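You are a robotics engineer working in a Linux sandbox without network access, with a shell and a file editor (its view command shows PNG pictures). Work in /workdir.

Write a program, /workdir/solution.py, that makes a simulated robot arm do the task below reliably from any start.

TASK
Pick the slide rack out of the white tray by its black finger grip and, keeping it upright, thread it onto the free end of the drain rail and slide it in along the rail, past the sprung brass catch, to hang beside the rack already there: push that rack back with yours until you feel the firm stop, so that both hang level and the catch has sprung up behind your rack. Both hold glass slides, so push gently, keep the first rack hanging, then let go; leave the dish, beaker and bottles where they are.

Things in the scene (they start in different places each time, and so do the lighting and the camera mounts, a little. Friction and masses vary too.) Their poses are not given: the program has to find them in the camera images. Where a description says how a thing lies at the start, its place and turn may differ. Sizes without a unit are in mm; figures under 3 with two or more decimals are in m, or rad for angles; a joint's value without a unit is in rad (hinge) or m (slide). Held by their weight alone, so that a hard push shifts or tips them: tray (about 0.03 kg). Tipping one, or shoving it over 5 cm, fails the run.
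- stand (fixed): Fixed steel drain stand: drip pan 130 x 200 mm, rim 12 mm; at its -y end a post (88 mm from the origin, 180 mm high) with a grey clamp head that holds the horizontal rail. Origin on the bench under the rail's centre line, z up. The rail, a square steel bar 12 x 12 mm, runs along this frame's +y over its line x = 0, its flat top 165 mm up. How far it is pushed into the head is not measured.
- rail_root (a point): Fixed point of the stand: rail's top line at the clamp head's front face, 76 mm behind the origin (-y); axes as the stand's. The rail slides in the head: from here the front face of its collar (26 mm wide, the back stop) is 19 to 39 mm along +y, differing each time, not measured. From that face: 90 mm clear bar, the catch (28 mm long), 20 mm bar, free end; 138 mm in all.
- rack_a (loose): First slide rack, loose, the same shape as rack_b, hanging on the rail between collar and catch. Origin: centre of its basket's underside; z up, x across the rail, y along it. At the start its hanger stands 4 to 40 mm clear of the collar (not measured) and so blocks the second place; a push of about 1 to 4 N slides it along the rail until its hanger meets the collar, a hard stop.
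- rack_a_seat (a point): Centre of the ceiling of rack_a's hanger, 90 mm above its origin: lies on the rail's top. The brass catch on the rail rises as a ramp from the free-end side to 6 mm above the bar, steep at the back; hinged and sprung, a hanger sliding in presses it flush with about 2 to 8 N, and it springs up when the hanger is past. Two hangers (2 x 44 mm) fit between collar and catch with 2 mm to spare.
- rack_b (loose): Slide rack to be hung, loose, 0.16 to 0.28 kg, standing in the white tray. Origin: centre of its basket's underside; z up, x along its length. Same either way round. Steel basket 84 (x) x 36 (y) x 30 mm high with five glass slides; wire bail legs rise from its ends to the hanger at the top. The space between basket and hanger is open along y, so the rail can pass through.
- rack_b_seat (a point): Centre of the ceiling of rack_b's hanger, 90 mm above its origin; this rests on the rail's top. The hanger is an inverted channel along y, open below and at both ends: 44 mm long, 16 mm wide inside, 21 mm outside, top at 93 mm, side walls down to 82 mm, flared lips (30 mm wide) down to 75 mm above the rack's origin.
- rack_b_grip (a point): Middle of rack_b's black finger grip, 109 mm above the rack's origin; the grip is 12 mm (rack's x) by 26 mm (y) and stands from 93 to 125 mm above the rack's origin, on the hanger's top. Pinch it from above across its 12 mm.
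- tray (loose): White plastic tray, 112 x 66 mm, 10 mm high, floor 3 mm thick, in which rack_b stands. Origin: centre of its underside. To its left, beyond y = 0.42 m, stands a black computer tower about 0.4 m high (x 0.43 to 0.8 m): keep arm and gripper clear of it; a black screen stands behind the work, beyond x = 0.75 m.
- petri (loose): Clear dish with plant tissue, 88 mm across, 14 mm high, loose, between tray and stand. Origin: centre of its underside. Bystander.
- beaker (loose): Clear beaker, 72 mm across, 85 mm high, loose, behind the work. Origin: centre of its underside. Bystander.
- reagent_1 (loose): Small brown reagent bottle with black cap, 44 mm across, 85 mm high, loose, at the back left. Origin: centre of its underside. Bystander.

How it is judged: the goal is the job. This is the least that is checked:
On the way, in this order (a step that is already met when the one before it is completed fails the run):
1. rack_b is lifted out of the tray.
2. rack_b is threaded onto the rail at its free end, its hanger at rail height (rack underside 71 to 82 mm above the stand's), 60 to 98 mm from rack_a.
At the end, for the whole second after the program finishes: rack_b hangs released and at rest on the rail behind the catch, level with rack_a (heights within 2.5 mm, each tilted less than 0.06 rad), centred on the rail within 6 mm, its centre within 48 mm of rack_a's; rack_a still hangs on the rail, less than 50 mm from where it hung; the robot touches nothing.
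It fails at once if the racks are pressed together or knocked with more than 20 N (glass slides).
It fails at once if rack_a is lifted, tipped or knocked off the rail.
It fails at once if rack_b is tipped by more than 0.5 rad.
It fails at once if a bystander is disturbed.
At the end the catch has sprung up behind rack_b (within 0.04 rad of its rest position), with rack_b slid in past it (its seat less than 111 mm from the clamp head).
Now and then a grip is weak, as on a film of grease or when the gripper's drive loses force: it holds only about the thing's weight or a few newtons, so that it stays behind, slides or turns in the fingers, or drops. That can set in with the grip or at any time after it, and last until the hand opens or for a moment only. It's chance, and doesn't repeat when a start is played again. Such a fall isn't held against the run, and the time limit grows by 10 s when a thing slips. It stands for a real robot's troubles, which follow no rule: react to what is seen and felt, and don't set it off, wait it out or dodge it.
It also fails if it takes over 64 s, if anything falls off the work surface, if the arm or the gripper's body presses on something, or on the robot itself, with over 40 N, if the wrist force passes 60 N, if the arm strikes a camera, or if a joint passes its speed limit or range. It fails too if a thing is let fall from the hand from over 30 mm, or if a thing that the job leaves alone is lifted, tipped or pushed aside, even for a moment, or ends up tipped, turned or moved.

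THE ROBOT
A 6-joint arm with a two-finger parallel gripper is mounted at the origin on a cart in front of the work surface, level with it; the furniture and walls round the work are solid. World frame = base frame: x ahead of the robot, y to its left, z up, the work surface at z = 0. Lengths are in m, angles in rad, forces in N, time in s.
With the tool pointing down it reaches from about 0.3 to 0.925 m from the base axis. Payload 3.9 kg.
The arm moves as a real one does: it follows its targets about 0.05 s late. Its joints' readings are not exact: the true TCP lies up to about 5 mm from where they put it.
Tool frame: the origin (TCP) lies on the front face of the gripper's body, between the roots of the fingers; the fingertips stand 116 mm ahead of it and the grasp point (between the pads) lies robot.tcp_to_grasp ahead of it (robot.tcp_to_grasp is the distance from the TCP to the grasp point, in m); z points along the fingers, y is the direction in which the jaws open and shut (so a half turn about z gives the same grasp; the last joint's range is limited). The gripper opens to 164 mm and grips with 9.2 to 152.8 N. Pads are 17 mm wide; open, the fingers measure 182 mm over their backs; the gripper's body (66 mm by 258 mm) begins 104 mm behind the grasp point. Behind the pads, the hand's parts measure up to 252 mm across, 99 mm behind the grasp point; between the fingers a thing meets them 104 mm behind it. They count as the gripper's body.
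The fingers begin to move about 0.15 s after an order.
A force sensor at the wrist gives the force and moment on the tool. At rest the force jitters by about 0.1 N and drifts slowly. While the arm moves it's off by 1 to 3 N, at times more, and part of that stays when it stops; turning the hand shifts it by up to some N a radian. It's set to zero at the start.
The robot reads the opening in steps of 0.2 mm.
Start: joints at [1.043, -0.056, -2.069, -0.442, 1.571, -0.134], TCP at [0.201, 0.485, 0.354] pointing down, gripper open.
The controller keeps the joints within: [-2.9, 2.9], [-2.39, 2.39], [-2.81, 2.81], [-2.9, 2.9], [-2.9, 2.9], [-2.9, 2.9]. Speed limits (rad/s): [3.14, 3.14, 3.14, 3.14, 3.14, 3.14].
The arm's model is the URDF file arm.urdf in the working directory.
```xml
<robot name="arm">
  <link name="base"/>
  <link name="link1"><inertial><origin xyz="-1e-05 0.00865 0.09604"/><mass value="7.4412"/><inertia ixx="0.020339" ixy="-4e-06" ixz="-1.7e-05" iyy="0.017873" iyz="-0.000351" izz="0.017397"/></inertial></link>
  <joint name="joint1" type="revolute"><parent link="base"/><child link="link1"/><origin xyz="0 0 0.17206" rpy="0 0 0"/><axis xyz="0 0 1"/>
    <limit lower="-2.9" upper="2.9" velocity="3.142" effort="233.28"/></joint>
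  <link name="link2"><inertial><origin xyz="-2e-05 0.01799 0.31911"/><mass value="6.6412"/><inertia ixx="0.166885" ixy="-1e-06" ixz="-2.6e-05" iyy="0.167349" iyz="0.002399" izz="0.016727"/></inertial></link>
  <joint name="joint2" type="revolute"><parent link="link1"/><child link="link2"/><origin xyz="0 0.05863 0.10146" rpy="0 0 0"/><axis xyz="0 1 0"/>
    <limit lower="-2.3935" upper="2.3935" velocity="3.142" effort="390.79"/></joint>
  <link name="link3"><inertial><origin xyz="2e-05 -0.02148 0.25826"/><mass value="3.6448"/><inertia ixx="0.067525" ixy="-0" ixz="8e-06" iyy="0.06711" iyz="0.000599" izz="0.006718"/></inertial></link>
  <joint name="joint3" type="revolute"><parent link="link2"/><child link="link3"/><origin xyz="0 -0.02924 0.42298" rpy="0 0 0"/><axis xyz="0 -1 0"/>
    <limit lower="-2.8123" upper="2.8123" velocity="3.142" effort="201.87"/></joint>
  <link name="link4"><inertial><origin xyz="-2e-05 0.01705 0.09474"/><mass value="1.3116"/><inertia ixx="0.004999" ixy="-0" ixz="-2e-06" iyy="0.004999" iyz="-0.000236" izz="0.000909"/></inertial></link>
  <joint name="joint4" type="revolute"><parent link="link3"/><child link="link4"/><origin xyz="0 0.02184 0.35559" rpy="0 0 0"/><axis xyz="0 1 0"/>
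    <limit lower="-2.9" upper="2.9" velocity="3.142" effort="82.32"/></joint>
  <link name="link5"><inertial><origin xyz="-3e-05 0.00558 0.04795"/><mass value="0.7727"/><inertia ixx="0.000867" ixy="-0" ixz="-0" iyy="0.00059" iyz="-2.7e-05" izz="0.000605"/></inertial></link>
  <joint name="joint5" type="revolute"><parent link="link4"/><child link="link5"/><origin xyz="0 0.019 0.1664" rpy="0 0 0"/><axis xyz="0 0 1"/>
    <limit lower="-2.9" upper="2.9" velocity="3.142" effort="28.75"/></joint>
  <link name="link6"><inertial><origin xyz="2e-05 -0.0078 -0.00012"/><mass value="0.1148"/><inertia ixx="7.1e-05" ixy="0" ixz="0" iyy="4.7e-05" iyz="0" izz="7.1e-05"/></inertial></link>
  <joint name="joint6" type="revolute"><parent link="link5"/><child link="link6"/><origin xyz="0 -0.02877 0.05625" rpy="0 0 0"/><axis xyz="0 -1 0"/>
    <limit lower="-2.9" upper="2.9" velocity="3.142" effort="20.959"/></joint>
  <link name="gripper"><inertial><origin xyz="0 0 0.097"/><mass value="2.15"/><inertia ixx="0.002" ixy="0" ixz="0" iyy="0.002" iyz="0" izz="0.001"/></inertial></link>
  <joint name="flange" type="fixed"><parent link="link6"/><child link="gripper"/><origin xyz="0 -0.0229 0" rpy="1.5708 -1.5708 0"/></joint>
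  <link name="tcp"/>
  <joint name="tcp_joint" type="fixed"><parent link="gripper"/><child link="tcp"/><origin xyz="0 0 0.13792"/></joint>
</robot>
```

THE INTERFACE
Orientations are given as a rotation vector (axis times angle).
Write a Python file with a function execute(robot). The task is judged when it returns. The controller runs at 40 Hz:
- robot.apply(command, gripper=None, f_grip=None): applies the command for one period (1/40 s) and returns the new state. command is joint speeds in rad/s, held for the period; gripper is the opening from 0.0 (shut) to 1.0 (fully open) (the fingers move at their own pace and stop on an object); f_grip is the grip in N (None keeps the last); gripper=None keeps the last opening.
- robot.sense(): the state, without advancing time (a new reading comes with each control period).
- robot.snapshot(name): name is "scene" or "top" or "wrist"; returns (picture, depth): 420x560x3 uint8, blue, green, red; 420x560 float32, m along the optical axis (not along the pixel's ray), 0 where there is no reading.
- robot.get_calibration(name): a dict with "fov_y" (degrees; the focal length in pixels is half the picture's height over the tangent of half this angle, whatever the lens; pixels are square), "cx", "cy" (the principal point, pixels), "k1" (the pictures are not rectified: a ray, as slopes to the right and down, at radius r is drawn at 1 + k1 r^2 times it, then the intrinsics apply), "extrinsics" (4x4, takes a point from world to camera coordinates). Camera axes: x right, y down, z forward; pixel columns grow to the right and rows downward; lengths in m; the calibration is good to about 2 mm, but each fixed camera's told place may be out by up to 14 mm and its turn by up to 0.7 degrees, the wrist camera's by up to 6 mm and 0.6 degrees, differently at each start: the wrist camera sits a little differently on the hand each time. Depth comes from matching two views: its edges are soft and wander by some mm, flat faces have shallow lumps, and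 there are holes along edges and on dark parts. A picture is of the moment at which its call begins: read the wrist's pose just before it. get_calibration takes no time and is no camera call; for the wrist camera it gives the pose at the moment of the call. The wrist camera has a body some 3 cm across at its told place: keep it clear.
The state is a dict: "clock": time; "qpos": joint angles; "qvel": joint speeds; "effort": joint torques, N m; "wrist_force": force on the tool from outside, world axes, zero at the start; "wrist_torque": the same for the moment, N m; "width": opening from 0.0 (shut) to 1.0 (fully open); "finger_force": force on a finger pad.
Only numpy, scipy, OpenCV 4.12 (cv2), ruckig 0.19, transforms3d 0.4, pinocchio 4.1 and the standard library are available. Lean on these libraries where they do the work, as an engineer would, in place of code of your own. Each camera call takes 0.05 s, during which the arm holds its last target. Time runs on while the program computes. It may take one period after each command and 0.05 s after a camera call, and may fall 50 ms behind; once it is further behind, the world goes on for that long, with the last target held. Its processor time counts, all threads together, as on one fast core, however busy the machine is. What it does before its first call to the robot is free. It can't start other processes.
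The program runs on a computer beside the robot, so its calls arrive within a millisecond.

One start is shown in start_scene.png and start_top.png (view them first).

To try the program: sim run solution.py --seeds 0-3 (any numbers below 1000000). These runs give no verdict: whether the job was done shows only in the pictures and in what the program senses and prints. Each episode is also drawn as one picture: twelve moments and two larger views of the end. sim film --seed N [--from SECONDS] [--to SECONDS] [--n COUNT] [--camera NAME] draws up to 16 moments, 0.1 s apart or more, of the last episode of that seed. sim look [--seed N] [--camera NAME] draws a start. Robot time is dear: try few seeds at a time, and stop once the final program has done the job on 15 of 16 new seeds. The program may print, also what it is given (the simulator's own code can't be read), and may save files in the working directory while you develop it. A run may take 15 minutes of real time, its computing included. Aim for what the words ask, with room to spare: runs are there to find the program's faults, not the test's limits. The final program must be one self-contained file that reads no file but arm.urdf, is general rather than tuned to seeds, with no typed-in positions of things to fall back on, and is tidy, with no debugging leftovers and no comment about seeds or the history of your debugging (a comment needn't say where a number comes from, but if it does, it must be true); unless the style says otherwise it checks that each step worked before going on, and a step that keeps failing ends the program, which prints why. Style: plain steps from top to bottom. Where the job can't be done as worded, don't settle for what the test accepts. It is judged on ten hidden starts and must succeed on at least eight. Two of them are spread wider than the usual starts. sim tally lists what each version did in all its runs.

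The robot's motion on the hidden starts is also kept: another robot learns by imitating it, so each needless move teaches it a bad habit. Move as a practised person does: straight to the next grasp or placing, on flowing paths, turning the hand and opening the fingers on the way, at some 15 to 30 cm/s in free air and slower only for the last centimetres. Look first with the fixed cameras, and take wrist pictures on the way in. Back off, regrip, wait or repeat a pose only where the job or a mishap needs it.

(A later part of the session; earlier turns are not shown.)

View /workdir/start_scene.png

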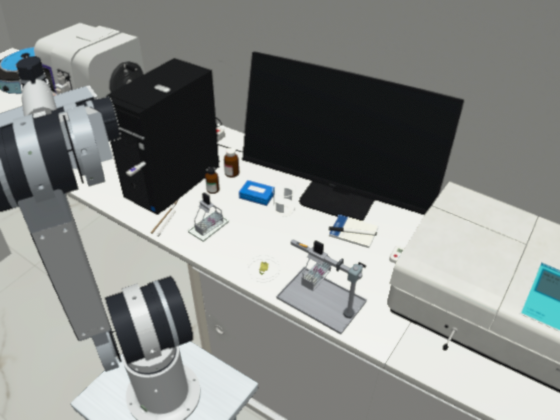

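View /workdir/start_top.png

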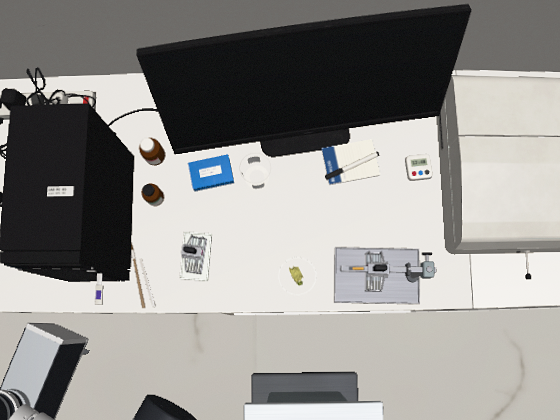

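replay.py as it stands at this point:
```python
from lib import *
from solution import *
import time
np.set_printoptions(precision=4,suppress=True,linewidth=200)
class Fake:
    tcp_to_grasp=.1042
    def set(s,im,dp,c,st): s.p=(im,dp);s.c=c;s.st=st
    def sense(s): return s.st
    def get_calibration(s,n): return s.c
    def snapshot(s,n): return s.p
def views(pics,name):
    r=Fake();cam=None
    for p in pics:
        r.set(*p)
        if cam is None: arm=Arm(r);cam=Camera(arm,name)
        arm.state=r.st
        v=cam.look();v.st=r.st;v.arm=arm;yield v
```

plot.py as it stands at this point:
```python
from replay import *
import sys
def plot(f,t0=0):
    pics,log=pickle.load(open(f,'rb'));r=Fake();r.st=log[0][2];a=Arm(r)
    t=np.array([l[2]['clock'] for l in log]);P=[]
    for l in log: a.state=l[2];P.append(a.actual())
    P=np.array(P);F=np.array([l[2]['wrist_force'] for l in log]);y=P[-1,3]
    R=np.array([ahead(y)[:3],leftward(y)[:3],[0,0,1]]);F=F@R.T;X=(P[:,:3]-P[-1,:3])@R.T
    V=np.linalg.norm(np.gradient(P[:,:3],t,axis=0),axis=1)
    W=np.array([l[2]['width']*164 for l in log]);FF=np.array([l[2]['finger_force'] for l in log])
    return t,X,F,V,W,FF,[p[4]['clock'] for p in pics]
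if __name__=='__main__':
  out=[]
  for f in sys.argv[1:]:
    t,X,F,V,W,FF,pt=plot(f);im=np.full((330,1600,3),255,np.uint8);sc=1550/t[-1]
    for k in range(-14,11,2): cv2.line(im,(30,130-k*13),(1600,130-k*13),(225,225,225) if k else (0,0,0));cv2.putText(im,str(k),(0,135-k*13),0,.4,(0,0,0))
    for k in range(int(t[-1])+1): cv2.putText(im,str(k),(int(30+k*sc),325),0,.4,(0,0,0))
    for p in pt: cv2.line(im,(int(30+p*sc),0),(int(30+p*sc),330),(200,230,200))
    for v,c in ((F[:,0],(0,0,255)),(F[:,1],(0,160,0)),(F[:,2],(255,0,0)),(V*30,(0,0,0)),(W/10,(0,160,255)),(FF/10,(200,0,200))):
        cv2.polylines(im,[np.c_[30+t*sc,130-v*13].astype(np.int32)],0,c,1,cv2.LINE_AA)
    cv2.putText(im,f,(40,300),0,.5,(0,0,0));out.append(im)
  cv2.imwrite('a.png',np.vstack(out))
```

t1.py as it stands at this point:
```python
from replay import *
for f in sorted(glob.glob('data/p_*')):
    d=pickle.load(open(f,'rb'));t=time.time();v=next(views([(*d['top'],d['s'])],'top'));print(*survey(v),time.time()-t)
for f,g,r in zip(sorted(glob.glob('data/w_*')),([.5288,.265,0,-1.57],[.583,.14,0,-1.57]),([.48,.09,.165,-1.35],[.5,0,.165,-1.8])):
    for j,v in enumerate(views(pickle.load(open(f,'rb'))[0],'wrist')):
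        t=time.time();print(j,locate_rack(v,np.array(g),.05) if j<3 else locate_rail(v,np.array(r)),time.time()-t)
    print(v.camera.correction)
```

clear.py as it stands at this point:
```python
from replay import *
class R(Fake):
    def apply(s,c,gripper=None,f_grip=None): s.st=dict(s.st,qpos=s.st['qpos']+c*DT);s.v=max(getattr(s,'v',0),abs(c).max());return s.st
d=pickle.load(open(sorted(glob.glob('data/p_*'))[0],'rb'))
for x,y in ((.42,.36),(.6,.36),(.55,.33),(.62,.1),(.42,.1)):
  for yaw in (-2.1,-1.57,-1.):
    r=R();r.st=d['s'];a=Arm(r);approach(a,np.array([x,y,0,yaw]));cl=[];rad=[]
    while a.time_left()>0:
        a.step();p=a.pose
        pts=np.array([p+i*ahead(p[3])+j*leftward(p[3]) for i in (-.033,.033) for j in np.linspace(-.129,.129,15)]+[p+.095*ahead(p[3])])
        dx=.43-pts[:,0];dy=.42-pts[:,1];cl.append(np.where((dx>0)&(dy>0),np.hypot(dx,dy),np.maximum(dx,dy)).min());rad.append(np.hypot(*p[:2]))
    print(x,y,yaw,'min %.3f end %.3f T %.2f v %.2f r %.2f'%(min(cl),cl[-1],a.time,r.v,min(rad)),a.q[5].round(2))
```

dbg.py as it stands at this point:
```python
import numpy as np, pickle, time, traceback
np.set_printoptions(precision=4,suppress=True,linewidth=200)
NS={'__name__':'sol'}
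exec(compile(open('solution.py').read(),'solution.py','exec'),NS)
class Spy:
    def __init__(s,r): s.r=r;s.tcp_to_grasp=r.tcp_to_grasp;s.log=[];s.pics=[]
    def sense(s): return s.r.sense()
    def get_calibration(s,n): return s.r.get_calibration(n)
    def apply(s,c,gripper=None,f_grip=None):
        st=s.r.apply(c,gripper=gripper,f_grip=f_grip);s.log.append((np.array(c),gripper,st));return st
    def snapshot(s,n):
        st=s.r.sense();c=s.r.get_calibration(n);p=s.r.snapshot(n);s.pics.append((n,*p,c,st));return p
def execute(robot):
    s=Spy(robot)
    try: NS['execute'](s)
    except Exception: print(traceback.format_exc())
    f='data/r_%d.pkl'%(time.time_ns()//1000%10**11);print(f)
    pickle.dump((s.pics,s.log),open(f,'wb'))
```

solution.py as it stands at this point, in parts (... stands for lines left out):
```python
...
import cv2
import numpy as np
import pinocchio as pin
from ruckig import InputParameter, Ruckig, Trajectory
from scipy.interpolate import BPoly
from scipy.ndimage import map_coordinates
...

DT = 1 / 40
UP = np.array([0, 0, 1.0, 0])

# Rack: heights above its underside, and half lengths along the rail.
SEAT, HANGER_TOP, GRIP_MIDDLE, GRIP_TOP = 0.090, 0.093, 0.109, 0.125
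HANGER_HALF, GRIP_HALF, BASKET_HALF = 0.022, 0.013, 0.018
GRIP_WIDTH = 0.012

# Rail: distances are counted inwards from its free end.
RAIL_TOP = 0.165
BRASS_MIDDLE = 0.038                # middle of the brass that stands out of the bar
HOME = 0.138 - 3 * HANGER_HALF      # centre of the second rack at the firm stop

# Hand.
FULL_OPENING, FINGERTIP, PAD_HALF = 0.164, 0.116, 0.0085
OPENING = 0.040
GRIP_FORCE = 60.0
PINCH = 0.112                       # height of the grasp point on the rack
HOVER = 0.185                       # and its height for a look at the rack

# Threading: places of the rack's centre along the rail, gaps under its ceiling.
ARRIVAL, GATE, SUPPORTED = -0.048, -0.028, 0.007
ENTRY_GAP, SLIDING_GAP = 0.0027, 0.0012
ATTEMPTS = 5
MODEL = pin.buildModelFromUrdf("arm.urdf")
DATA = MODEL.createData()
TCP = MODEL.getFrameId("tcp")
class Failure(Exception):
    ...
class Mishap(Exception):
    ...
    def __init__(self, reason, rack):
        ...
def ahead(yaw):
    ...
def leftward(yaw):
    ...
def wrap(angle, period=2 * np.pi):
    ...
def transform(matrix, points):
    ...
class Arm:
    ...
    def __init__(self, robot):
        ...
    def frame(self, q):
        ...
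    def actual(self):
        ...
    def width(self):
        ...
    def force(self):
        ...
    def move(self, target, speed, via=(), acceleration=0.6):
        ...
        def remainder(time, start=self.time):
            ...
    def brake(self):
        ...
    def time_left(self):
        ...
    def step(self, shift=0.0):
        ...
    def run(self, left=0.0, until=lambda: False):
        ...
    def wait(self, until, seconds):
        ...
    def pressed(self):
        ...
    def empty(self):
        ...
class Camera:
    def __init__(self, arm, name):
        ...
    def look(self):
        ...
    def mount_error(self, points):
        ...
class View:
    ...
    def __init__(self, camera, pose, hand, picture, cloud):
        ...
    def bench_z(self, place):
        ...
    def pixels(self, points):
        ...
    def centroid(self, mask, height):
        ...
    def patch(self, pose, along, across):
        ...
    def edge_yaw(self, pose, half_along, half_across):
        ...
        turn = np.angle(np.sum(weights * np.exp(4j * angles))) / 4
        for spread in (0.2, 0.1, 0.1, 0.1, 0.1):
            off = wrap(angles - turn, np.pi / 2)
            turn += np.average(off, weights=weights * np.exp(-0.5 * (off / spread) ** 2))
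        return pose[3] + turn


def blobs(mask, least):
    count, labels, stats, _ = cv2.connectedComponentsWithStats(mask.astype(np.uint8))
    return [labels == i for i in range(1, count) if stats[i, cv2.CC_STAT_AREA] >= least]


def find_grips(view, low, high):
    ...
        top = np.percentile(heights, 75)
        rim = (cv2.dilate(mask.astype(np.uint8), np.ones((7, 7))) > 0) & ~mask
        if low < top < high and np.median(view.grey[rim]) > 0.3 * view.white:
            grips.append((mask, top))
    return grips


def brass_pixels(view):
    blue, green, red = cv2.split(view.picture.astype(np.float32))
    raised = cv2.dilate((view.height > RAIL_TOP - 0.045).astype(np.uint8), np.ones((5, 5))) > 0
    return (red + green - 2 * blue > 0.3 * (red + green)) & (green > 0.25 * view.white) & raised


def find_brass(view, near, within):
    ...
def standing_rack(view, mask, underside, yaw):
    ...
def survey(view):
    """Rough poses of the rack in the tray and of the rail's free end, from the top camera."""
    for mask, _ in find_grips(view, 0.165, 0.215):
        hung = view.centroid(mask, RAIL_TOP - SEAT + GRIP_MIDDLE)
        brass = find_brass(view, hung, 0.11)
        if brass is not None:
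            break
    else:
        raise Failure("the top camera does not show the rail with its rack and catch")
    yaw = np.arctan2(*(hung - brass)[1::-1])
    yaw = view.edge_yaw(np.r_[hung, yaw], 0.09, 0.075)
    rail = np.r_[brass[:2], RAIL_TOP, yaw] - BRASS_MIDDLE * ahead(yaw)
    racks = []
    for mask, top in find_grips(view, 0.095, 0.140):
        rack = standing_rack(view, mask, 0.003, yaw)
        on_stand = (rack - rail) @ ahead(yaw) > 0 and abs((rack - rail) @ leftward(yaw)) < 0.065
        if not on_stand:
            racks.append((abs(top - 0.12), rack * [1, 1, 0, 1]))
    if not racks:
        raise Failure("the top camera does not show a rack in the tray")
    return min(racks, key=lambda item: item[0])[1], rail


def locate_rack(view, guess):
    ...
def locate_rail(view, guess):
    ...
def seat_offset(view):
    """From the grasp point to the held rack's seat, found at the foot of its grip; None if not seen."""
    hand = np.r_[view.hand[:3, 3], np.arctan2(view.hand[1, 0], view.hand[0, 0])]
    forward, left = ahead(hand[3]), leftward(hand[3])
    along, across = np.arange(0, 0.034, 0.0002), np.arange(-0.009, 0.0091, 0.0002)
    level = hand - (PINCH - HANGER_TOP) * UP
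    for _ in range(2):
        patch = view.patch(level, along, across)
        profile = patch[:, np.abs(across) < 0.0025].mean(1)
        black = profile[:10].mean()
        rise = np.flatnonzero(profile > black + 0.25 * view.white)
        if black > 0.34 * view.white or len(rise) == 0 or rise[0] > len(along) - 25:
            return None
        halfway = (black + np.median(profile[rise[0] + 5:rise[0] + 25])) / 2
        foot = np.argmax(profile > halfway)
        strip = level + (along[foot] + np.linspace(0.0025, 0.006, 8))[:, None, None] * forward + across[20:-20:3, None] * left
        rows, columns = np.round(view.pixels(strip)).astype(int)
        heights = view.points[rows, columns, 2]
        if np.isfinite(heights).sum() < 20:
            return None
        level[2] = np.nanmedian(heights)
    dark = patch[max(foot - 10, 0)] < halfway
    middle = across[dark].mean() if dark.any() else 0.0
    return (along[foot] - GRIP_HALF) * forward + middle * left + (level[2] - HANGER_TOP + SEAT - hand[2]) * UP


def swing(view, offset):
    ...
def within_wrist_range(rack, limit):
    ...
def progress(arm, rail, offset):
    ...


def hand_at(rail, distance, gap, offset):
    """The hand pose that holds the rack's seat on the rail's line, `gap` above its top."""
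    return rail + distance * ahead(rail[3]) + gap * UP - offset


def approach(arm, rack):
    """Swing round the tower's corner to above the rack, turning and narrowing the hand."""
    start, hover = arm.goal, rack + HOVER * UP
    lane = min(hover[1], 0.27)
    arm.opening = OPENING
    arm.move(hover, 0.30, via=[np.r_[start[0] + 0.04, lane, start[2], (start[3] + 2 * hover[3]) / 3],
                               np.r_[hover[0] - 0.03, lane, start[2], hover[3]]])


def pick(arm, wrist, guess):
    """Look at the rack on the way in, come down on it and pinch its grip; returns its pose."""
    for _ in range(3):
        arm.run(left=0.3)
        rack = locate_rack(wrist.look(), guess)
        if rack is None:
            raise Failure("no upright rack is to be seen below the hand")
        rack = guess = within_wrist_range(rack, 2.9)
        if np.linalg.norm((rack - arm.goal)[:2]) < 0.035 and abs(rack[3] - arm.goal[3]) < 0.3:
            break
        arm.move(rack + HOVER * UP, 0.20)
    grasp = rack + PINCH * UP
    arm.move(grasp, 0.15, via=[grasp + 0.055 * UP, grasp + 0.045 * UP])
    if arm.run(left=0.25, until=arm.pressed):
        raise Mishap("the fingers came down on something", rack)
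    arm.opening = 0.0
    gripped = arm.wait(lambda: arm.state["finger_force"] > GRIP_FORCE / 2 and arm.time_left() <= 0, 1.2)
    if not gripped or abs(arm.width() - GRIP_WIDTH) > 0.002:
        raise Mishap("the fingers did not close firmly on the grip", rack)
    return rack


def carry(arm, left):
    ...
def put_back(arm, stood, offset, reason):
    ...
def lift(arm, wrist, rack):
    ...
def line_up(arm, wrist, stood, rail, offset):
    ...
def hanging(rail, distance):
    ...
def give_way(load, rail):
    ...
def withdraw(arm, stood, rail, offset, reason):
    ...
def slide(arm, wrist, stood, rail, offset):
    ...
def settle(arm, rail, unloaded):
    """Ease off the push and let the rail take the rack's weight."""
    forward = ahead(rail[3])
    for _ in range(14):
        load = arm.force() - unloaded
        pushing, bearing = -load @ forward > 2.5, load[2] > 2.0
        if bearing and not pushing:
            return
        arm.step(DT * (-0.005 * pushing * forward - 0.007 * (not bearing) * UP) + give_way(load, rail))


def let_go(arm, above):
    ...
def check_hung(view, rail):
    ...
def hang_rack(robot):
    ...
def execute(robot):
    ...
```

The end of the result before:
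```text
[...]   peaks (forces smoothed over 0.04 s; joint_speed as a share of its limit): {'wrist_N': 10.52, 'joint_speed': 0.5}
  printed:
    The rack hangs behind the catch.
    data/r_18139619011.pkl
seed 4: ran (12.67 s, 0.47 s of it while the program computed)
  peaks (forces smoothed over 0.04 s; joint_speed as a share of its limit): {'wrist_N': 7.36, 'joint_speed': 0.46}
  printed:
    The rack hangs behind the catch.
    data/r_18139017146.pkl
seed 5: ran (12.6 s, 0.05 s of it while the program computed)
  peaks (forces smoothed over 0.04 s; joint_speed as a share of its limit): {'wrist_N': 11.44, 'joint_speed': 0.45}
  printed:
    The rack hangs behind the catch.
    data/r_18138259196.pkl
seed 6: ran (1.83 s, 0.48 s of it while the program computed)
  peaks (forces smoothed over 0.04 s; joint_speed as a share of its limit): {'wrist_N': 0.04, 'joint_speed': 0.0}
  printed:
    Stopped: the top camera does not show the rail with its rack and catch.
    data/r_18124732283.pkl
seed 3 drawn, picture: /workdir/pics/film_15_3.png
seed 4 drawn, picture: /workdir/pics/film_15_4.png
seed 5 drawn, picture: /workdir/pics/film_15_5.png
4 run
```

```bash
cd /workdir; cat > t3.py <<'E'
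from replay import *
import sys
pics,log=pickle.load(open(sys.argv[1],'rb'));t=time.process_time();v=next(views([pics[0][1:]],'top'));print(time.process_time()-t,v.white,v.bench)
for lo,hi in((.165,.215),(.095,.14)):
  t=time.process_time()
  for m,tp in find_grips(v,lo,hi): print(lo,v.centroid(m,tp),tp,m.sum())
  print(time.process_time()-t)
h=cv2.applyColorMap(np.clip(np.nan_to_num(v.height)/.22*255,0,255).astype(np.uint8),cv2.COLORMAP_TURBO)
k=v.picture.copy();k[v.picture.max(2)<.34*v.white]=(0,0,255);k[brass_pixels(v)]=(0,255,0)
cv2.imwrite('b.png',np.vstack([cv2.resize(a[170:320,110:480],None,fx=3,fy=3,interpolation=0) for a in (v.picture,h,k)]))
P=v.points[(v.height>.1)&(v.height<.36)&(v.points[...,0]>.5)&(v.points[...,0]<.7)&(v.points[...,1]>.38)&(v.points[...,1]<.5)];print(np.percentile(P[:,1],[5,50]))
E
python3 t3.py data/r_18124732283.pkl; python3 plot.py data/r_18139619011.pkl data/r_18139017146.pkl data/r_18138259196.pkl
```

View /workdir/b.png

View /workdir/a.png

```text
0.030627393000000058 196.0 [ 0.004  -0.0059 -0.0062]
0.014954303999999974
0.095 [0.8481 0.6342 0.1103] 0.11690157834913596 180
0.015494533000000033
[0.4204 0.4249]
```

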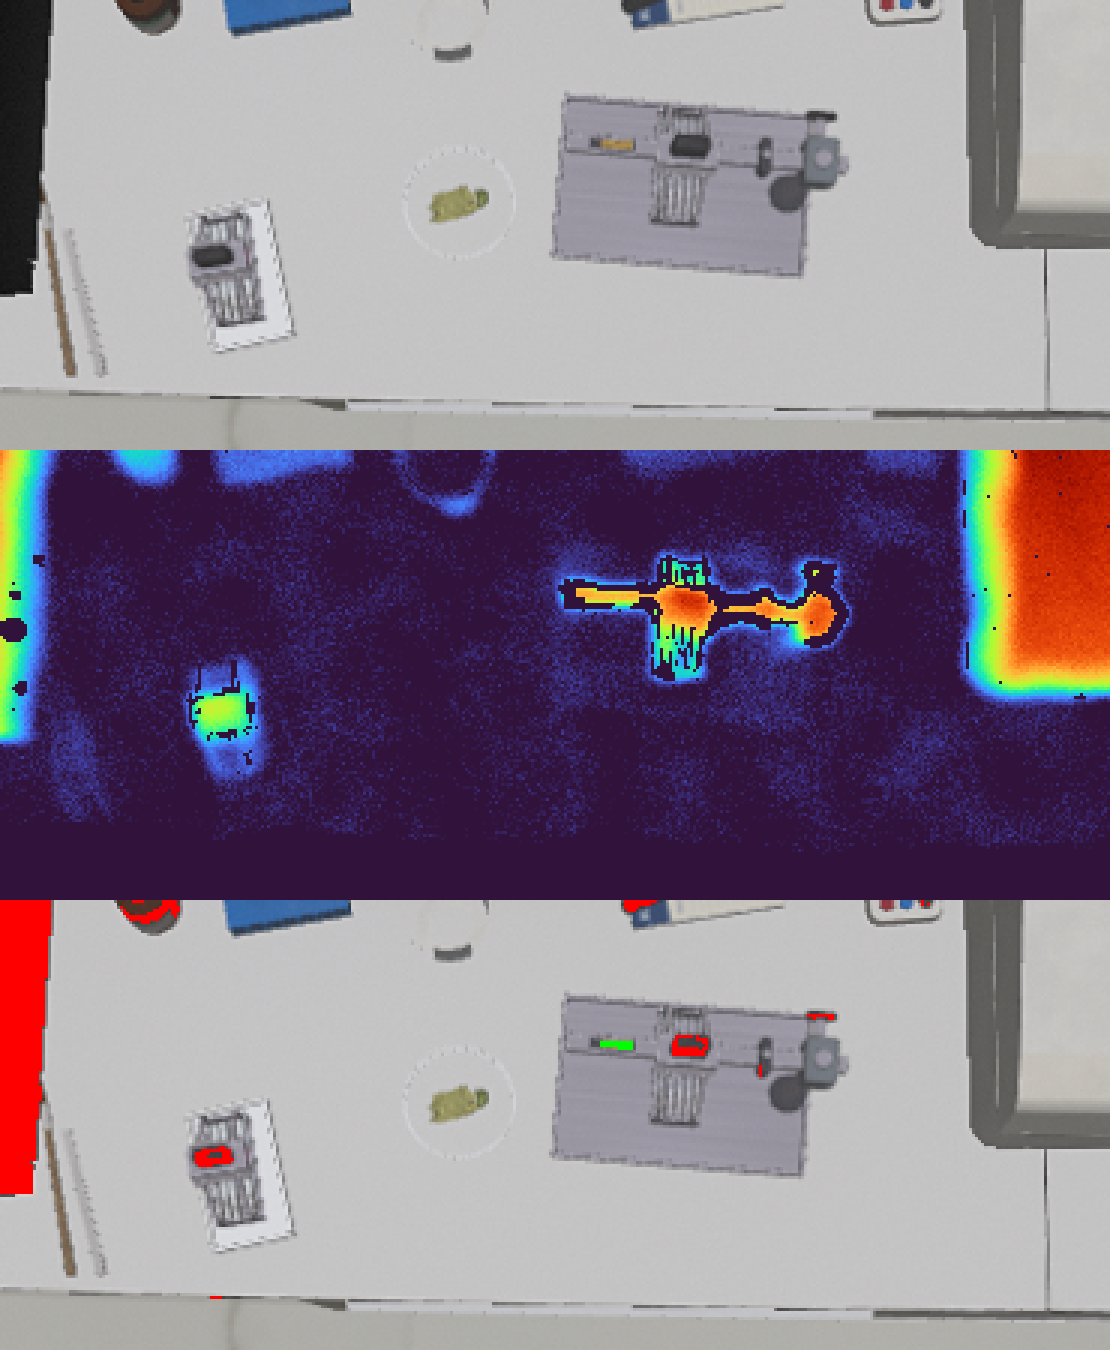

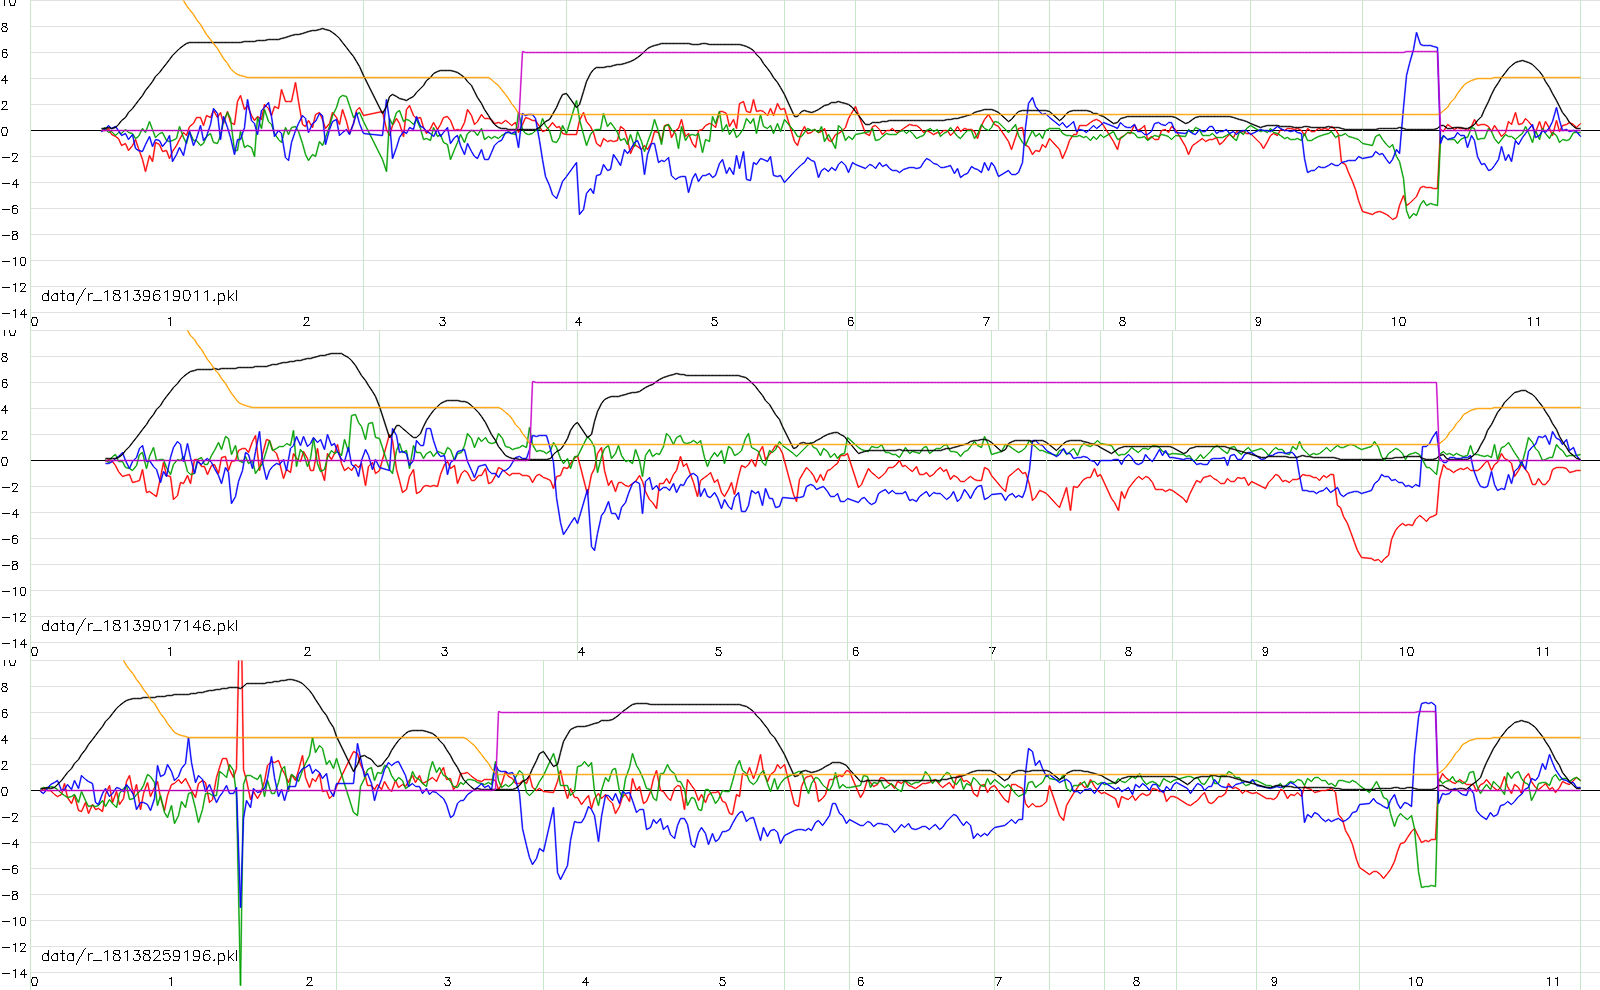

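```bash
cd /workdir; python3 - <<'E'
s=open('solution.py').read()
a=s.index("def blobs(");b=s.index("def brass_pixels")
s=s[:a]+'''def blobs(mask, least, most=np.inf):
    count, labels, stats, _ = cv2.connectedComponentsWithStats(mask.astype(np.uint8))
    return [labels == i for i in range(1, count) if least <= stats[i, cv2.CC_STAT_AREA] <= most]


def grown(mask, size):
    return cv2.dilate(mask.astype(np.uint8), np.ones((size, size))) > 0


def find_grips(view, low, high):
    """Black finger grips whose tops lie between two heights, as (pixel mask, height of top)."""
    scale = view.camera.focal / (view.pose[2, 3] - (low + high) / 2)
    raised = grown((view.height > low - 0.025) & (view.height < high + 0.01), 5) & ~(view.height < low - 0.05)
    grips, taken = [], np.zeros_like(raised)
    for shade in (0.30, 0.38, 0.46, 0.54):      # a highlight can make a grip's top look grey
        dark = (raised & (view.grey < shade * view.white)).astype(np.uint8)
        dark = cv2.morphologyEx(dark, cv2.MORPH_OPEN, np.ones((2 * int(0.003 * scale) + 1,) * 2))
        for mask in blobs(dark, 230e-6 * scale ** 2, 850e-6 * scale ** 2):
            heights = view.height[mask]
            heights = heights[np.isfinite(heights)]
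            if len(heights) < 5 or taken[mask].any():
                continue
            top = np.percentile(heights, 75)
            solid = len(outline := cv2.findNonZero(mask.astype(np.uint8))) > 0.92 * cv2.contourArea(cv2.convexHull(outline))
            if low < top < high and solid and np.median(view.grey[grown(mask, 7) & ~mask]) > 1.5 * np.median(view.grey[mask]):
                grips.append((mask, top))
                taken |= mask
    return grips


'''+s[b:]
s=s.replace('''            solid = len(outline := cv2.findNonZero(mask.astype(np.uint8))) > 0.92 * cv2.contourArea(cv2.convexHull(outline))
            if low < top < high and solid and np.median(view.grey[grown(mask, 7) & ~mask]) > 1.5 * np.median(view.grey[mask]):
''','''            pixels = cv2.findNonZero(mask.astype(np.uint8))
            solid = len(pixels) > 0.92 * cv2.contourArea(cv2.convexHull(pixels))
            stands_out = np.median(view.grey[grown(mask, 7) & ~mask]) > 1.4 * np.median(view.grey[mask])
            if low < top < high and solid and stands_out:
''')
s=s.replace("raised = cv2.dilate((view.height > RAIL_TOP - 0.045).astype(np.uint8), np.ones((5, 5))) > 0","raised = grown(view.height > RAIL_TOP - 0.045, 5)")
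s=s.replace("black + 0.25 * view.white","black + 0.2 * view.white").replace("black > 0.34 * view.white","black > 0.45 * view.white")
s=s.replace("range(14)","range(24)").replace("load[2] > 2.0","load[2] > 1.7").replace("-0.005 * pushing * forward - 0.007 *","-0.005 * pushing * forward - 0.004 *")
open('solution.py','w').write(s)
E
cat > t4.py <<'E'
from replay import *
T=[]
for f in sorted(glob.glob('data/p_*')):
    d=pickle.load(open(f,'rb'));T.append((*d['top'],d['s']))
for f in sorted(glob.glob('data/r_*')): T.append(pickle.load(open(f,'rb'))[0][0][1:])
for p in T:
    v=next(views([p],'top'));t=time.process_time();o=survey(v);print(*o,'%.3f'%(time.process_time()-t),[(v.centroid(m,t)[:2].round(2),int(m.sum()),round(float(t),3)) for lo,hi in((.165,.215),(.095,.14)) for m,t in find_grips(v,lo,hi)])
E
python3 t4.py; python3 t1.py | tail -20
cat > opt.py <<'E'
from replay import *
import itertools
u=np.linspace(0,1,60);S=np.array([.201,.485,.25,1.177]);J=np.linspace(-.129,.129,15)
def clr(P):
    c,s=np.cos(P[:,3:]),np.sin(P[:,3:]);X=np.hstack([P[:,:1]+i*c-J*s for i in(-.033,.033)]);Y=np.hstack([P[:,1:2]+i*s+J*c for i in(-.033,.033)])
    dx=.43-X;dy=.42-Y;return np.where((dx>0)&(dy>0),np.hypot(dx,dy),np.maximum(dx,dy)).min(1)
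res=[]
for a,L1,L2,b,fr in itertools.product((0,.04),(.12,.16,.2,.24),(.2,.24,.28,.32),(.03,.08,.13),(.67,1)):
    w=1;ln=0
    for x,y,yaw in((.55,.33,-1.57),(.5,.33,-1.35),(.6,.35,-1.57),(.45,.35,-1.57),(.55,.3,-1.2),(.55,.3,-1.95),(.6,.27,-1.4)):
        H=np.array([x,y,.185,yaw]);P=BPoly(np.array([S,[S[0]+a,min(y,L1),.25,S[3]+fr*(yaw-S[3])],[x-b,min(y,L2),.25,yaw],H])[:,None],[0,1])(u)
        c=clr(P);w=min(w,c.min()-min(c[-1],.05));ln+=np.linalg.norm(np.diff(P[:,:3],axis=0),axis=1).sum()/7
    res.append((round(ln,3),round(w,3),a,L1,L2,b,fr))
for r in sorted(r for r in res if r[1]>-.004)[:10]:print(*r)
E
python3 opt.py
```

```text
[ 0.4532  0.2739  0.     -1.5249] [ 0.5274 -0.0226  0.165  -1.5388] 0.053 [(array([ 0.53, -0.11]), 66, 0.192), (array([0.45, 0.27]), 74, 0.117)]
[ 0.5303  0.2657  0.     -1.4199] [ 0.479   0.0956  0.165  -1.346 ] 0.055 [(array([0.5, 0. ]), 81, 0.195), (array([0.53, 0.26]), 80, 0.119)]
[ 0.5035  0.2583  0.     -1.4332] [ 0.4921  0.0197  0.165  -1.4999] 0.070 [(array([ 0.5 , -0.07]), 77, 0.194), (array([0.5 , 0.26]), 73, 0.119), (array([ 0.49, -0.53]), 142, 0.108)]
[ 0.584   0.1363  0.     -1.8129] [ 0.496  -0.0135  0.165  -1.8195] 0.062 [(array([ 0.47, -0.1 ]), 82, 0.192), (array([0.87, 0.64]), 151, 0.107), (array([0.58, 0.14]), 72, 0.121)]
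[ 0.5541  0.3167 -0.     -1.3736] [ 0.4902 -0.0161  0.165  -1.6754] 0.050 [(array([ 0.48, -0.13]), 91, 0.189), (array([0.55, 0.32]), 64, 0.117), (array([0.86, 0.63]), 176, 0.1)]
[ 0.4948  0.3277 -0.     -1.361 ] [ 0.4985  0.0491  0.165  -1.7815] 0.043 [(array([ 0.48, -0.03]), 83, 0.19), (array([0.49, 0.33]), 80, 0.124)]
[ 0.5303  0.2657  0.     -1.4199] [ 0.479   0.0956  0.165  -1.346 ] 0.064 [(array([0.5, 0. ]), 81, 0.195), (array([0.53, 0.26]), 80, 0.119)]
[ 0.584   0.1363  0.     -1.8129] [ 0.496  -0.0135  0.165  -1.8195] 0.061 [(array([ 0.47, -0.1 ]), 82, 0.192), (array([0.87, 0.64]), 151, 0.107), (array([0.58, 0.14]), 72, 0.121)]
[ 0.5035  0.2583  0.     -1.4309] [ 0.492   0.0194  0.165  -1.4984] 0.071 [(array([ 0.5 , -0.07]), 77, 0.193), (array([0.87, 0.64]), 168, 0.109), (array([0.5 , 0.26]), 73, 0.118), (array([ 0.5 , -0.14]), 86, 0.139), (array([ 0.49, -0.53]), 141, 0.108)]
[ 0.4543  0.2629 -0.     -1.4144] [ 0.5373  0.0083  0.165  -1.6103] 0.067 [(array([ 0.53, -0.08]), 79, 0.191), (array([0.45, 0.26]), 72, 0.118)]
[ 0.5541  0.3167 -0.     -1.3736] [ 0.4902 -0.0161  0.165  -1.6754] 0.038 [(array([ 0.48, -0.13]), 91, 0.189), (array([0.55, 0.32]), 64, 0.117), (array([0.86, 0.63]), 176, 0.1)]
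[ 0.4948  0.3277 -0.     -1.361 ] [ 0.4985  0.0491  0.165  -1.7815] 0.041 [(array([ 0.48, -0.03]), 83, 0.19), (array([0.49, 0.33]), 80, 0.124)]
[ 0.4532  0.2739  0.     -1.5249] [ 0.5274 -0.0226  0.165  -1.5388] 0.063 [(array([ 0.53, -0.11]), 66, 0.192), (array([0.45, 0.27]), 74, 0.117)]
[ 0.4532  0.2739  0.     -1.5249] [ 0.5274 -0.0226  0.165  -1.5388] 0.07595467567443848
[ 0.5303  0.2657  0.     -1.4199] [ 0.479   0.0956  0.165  -1.346 ] 0.0650029182434082
[ 0.5035  0.2583  0.     -1.4332] [ 0.4921  0.0197  0.165  -1.4999] 0.07754039764404297
[ 0.584   0.1363  0.     -1.8129] [ 0.496  -0.0135  0.165  -1.8195] 0.0757455825805664
[ 0.5541  0.3167 -0.     -1.3736] [ 0.4902 -0.0161  0.165  -1.6754] 0.06420445442199707
[ 0.4948  0.3277 -0.     -1.361 ] [ 0.4985  0.0491  0.165  -1.7815] 0.0595402717590332
0.495 -0.002 0.04 0.16 0.32 0.13 1
0.503 -0.002 0 0.16 0.32 0.08 1
0.505 0.0 0.04 0.16 0.28 0.13 1
0.507 0.0 0 0.16 0.32 0.13 1
0.511 -0.0 0.04 0.12 0.32 0.03 1
0.511 0.0 0.04 0.12 0.32 0.08 1
0.513 -0.003 0 0.16 0.28 0.03 1
0.514 0.0 0 0.16 0.28 0.08 1
0.514 0.0 0 0.2 0.24 0.13 1
0.515 -0.003 0.04 0.12 0.32 0.13 0.67
Traceback (most recent call last):
  File "/workdir/t1.py", line 6, in <module>
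    t=time.time();print(j,locate_rack(v,np.array(g),.05) if j<3 else locate_rail(v,np.array(r)),time.time()-t)
                          ~~~~~~~~~~~^^^^^^^^^^^^^^^^^^^
TypeError: locate_rack() takes 2 positional arguments but 3 were given
```

```bash
cd /workdir; python3 - <<'E'
s=open('solution.py').read()
a=s.index("def approach(");b=s.index("    grasp = rack + PINCH")
s=s[:a]+'''def approach(arm, rack):
    """Swing round the tower's corner to above the rack, turning and narrowing the hand."""
    start, hover = arm.goal, rack + HOVER * UP
    reach = BODY_HALF @ np.abs(ahead(hover[3])[:2])
    hover[1] = min(hover[1], TOWER_Y - reach - 0.02)
    lane = 0.15 + 0.6 * max(0.30 - hover[1], 0)     # the nearer the rack to the tower, the wider the swing
    arm.opening = OPENING
    arm.move(hover, 0.30, via=[np.r_[start[0] + 0.04, lane, start[2], hover[3]],
                               np.r_[hover[0] - 0.12, min(hover[1], 0.28), start[2], hover[3]]])


def pick(arm, wrist, guess):
    """Look at the rack on the way in, come down on it and pinch its grip; returns its pose."""
    for _ in range(4):
        arm.run(left=0.25)
        rack = locate_rack(wrist.look(), guess)
        if rack is None:
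            arm.move(arm.goal + 0.04 * UP, 0.20)
            continue
        rack = guess = within_wrist_range(rack, 2.9)
        if np.linalg.norm((rack - arm.goal)[:2]) < 0.04 and abs(rack[3] - arm.goal[3]) < 0.3:
            break
        arm.move(rack + HOVER * UP, 0.20)
    else:
        raise Failure("no upright rack is to be seen below the hand")
'''+s[b:]
s=s.replace("OPENING = 0.040\n","BODY_HALF = np.array([0.129, 0.033])\nOPENING = 0.054\n")
s=s.replace("# Hand.","# Room left free by the tower and the screen.\nTOWER_Y, SCREEN_X = 0.42, 0.75\n\n# Hand.")
a=s.index("    racks = []\n    for mask, top in find_grips(view, 0.095");b=s.index("    if not racks:")
s=s[:a]+'''    racks = []
    for mask, top in find_grips(view, 0.095, 0.140):
        place = np.r_[view.centroid(mask, top), 0]
        on_stand = (place - rail) @ ahead(yaw) > 0 and abs((place - rail) @ leftward(yaw)) < 0.05
        surroundings = view.height[grown(mask, 61) & ~grown(mask, 45)]
        if place[0] < SCREEN_X and place[1] < TOWER_Y and not on_stand and np.nanmedian(surroundings) < 0.02:
            racks.append((abs(top - 0.12), standing_rack(view, mask, TRAY_FLOOR, yaw) * [1, 1, 0, 1]))
'''+s[b:]
s=s.replace("GRIP_WIDTH = 0.012\n","GRIP_WIDTH = 0.012\nTRAY_FLOOR = 0.003\n")
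s=s.replace("cv2.dilate(mask.astype(np.uint8), np.ones((size, size)))","cv2.dilate(mask.astype(np.uint8), np.ones((size, size), np.uint8))")
open('solution.py','w').write(s)
E
sed -i 's/,\.05) if j<3/) if j<3/' t1.py; python3 t1.py | tail -20; python3 t4.py | cut -c1-80; python3 clear.py; sim run dbg.py --seeds 5-10
```

```text
0 [ 0.5389  0.2453  0.0034 -1.4497] 0.015930891036987305
1 [ 0.5393  0.2457  0.0031 -1.4422] 0.021329164505004883
2 [ 0.5395  0.2459  0.0032 -1.4415] 0.029539108276367188
3 [ 0.4875  0.0753  0.166  -1.3427] 0.013043403625488281
4 [ 0.4878  0.0753  0.1657 -1.3427] 0.013512611389160156
5 [ 0.4874  0.0753  0.1655 -1.3428] 0.016816139221191406
[[ 1.     -0.0035  0.0034  0.002 ]
 [ 0.0035  1.      0.      0.0043]
 [-0.0034  0.      1.      0.0022]
 [ 0.      0.      0.      1.    ]]
0 [ 0.5732  0.1325  0.0005 -1.8011] 0.014615774154663086
1 [ 0.5732  0.1328  0.0004 -1.8013] 0.014710187911987305
2 [ 0.5731  0.1327  0.0003 -1.7961] 0.013707876205444336
3 [ 0.4874 -0.0167  0.1631 -1.81  ] 0.01083517074584961
4 [ 0.4874 -0.0163  0.1629 -1.8092] 0.013183355331420898
5 [ 0.4869 -0.0165  0.1627 -1.8074] 0.012368440628051758
[[ 1.     -0.0039  0.0019  0.0031]
 [ 0.0039  1.      0.     -0.0011]
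 [-0.0019  0.      1.      0.0051]
 [ 0.      0.      0.      1.    ]]
[ 0.4532  0.2739  0.     -1.5249] [ 0.5274 -0.0226  0.165  -1.5388] 0.066 [(arra
[ 0.5303  0.2657  0.     -1.4199] [ 0.479   0.0956  0.165  -1.346 ] 0.065 [(arra
[ 0.5035  0.2583  0.     -1.4332] [ 0.4921  0.0197  0.165  -1.4999] 0.078 [(arra
[ 0.584   0.1363  0.     -1.8129] [ 0.496  -0.0135  0.165  -1.8195] 0.078 [(arra
[ 0.5541  0.3167 -0.     -1.3736] [ 0.4902 -0.0161  0.165  -1.6754] 0.054 [(arra
[ 0.4948  0.3277 -0.     -1.361 ] [ 0.4985  0.0491  0.165  -1.7815] 0.051 [(arra
[ 0.5303  0.2657  0.     -1.4199] [ 0.479   0.0956  0.165  -1.346 ] 0.067 [(arra
[ 0.584   0.1363  0.     -1.8129] [ 0.496  -0.0135  0.165  -1.8195] 0.063 [(arra
[ 0.5035  0.2583  0.     -1.4309] [ 0.492   0.0194  0.165  -1.4984] 0.066 [(arra
[ 0.4543  0.2629 -0.     -1.4144] [ 0.5373  0.0083  0.165  -1.6103] 0.069 [(arra
[ 0.5541  0.3167 -0.     -1.3736] [ 0.4902 -0.0161  0.165  -1.6754] 0.046 [(arra
[ 0.4948  0.3277 -0.     -1.361 ] [ 0.4985  0.0491  0.165  -1.7815] 0.041 [(arra
[ 0.4532  0.2739  0.     -1.5249] [ 0.5274 -0.0226  0.165  -1.5388] 0.053 [(arra
0.42 0.36 -2.1 min 0.070 end 0.070 T 2.52 v 2.02 r 0.38 2.59
0.42 0.36 -1.57 min 0.027 end 0.027 T 2.45 v 1.91 r 0.38 2.15
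0.42 0.36 -1.0 min 0.020 end 0.020 T 2.27 v 1.49 r 0.38 1.49
0.6 0.36 -2.1 min 0.020 end 0.020 T 2.92 v 1.81 r 0.41 2.47
0.6 0.36 -1.57 min 0.027 end 0.027 T 2.85 v 1.58 r 0.41 2.01
0.6 0.36 -1.0 min 0.020 end 0.020 T 2.70 v 1.27 r 0.41 1.36
0.55 0.33 -2.1 min 0.020 end 0.020 T 2.80 v 1.83 r 0.40 2.5
0.55 0.33 -1.57 min 0.057 end 0.057 T 2.70 v 1.60 r 0.40 2.0
0.55 0.33 -1.0 min 0.020 end 0.020 T 2.57 v 1.28 r 0.40 1.39
0.62 0.1 -2.1 min 0.050 end 0.226 T 3.10 v 2.04 r 0.42 2.15
0.62 0.1 -1.57 min 0.050 end 0.287 T 3.00 v 1.80 r 0.42 1.62
0.62 0.1 -1.0 min 0.052 end 0.223 T 2.90 v 1.46 r 0.42 1.05
0.42 0.1 -2.1 min 0.082 end 0.249 T 2.72 v 2.12 r 0.35 2.17
0.42 0.1 -1.57 min 0.088 end 0.287 T 2.60 v 1.88 r 0.35 1.64
0.42 0.1 -1.0 min 0.097 end 0.223 T 2.50 v 1.56 r 0.35 1.07
seed 5: ran (13.28 s, 0.28 s of it while the program computed)
  peaks (forces smoothed over 0.04 s; joint_speed as a share of its limit): {'wrist_N': 6.94, 'joint_speed': 0.47}
  printed:
    The rack hangs behind the catch.
    data/r_18335445650.pkl
seed 6: ran (12.68 s, 0.16 s of it while the program computed)
  peaks (forces smoothed over 0.04 s; joint_speed as a share of its limit): {'wrist_N': 7.64, 'joint_speed': 0.51}
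  printed:
    The rack hangs behind the catch.
    data/r_18337914251.pkl
seed 7: ran (12.85 s, 0.47 s of it while the program computed)
  peaks (forces smoothed over 0.04 s; joint_speed as a share of its limit): {'wrist_N': 7.0, 'joint_speed': 0.6}
  printed:
    The rack hangs behind the catch.
    data/r_18337045878.pkl
seed 8: ran (13.51 s, 0.46 s of it while the program computed)
  peaks (forces smoothed over 0.04 s; joint_speed as a share of its limit): {'wrist_N': 7.72, 'joint_speed': 0.53}
  printed:
    The rack hangs behind the catch.
    data/r_18340107752.pkl
seed 9: ran (12.82 s, 0.05 s of it while the program computed)
  peaks (forces smoothed over 0.04 s; joint_speed as a share of its limit): {'wrist_N': 6.75, 'joint_speed': 0.52}
  printed:
    The rack hangs behind the catch.
    data/r_18370046248.pkl
seed 10: ran (12.55 s)
  peaks (forces smoothed over 0.04 s; joint_speed as a share of its limit): {'wrist_N': 7.44, 'joint_speed': 0.55}
  printed:
    The rack hangs behind the catch.
    data/r_18364281046.pkl
seed 5 drawn, picture: /workdir/pics/film_21_5.png
seed 6 drawn, picture: /workdir/pics/film_21_6.png
seed 7 drawn, picture: /workdir/pics/film_21_7.png
seed 8 drawn, picture: /workdir/pics/film_21_8.png
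seed 9 drawn, picture: /workdir/pics/film_21_9.png
seed 10 drawn, picture: /workdir/pics/film_21_10.png
6 run
```

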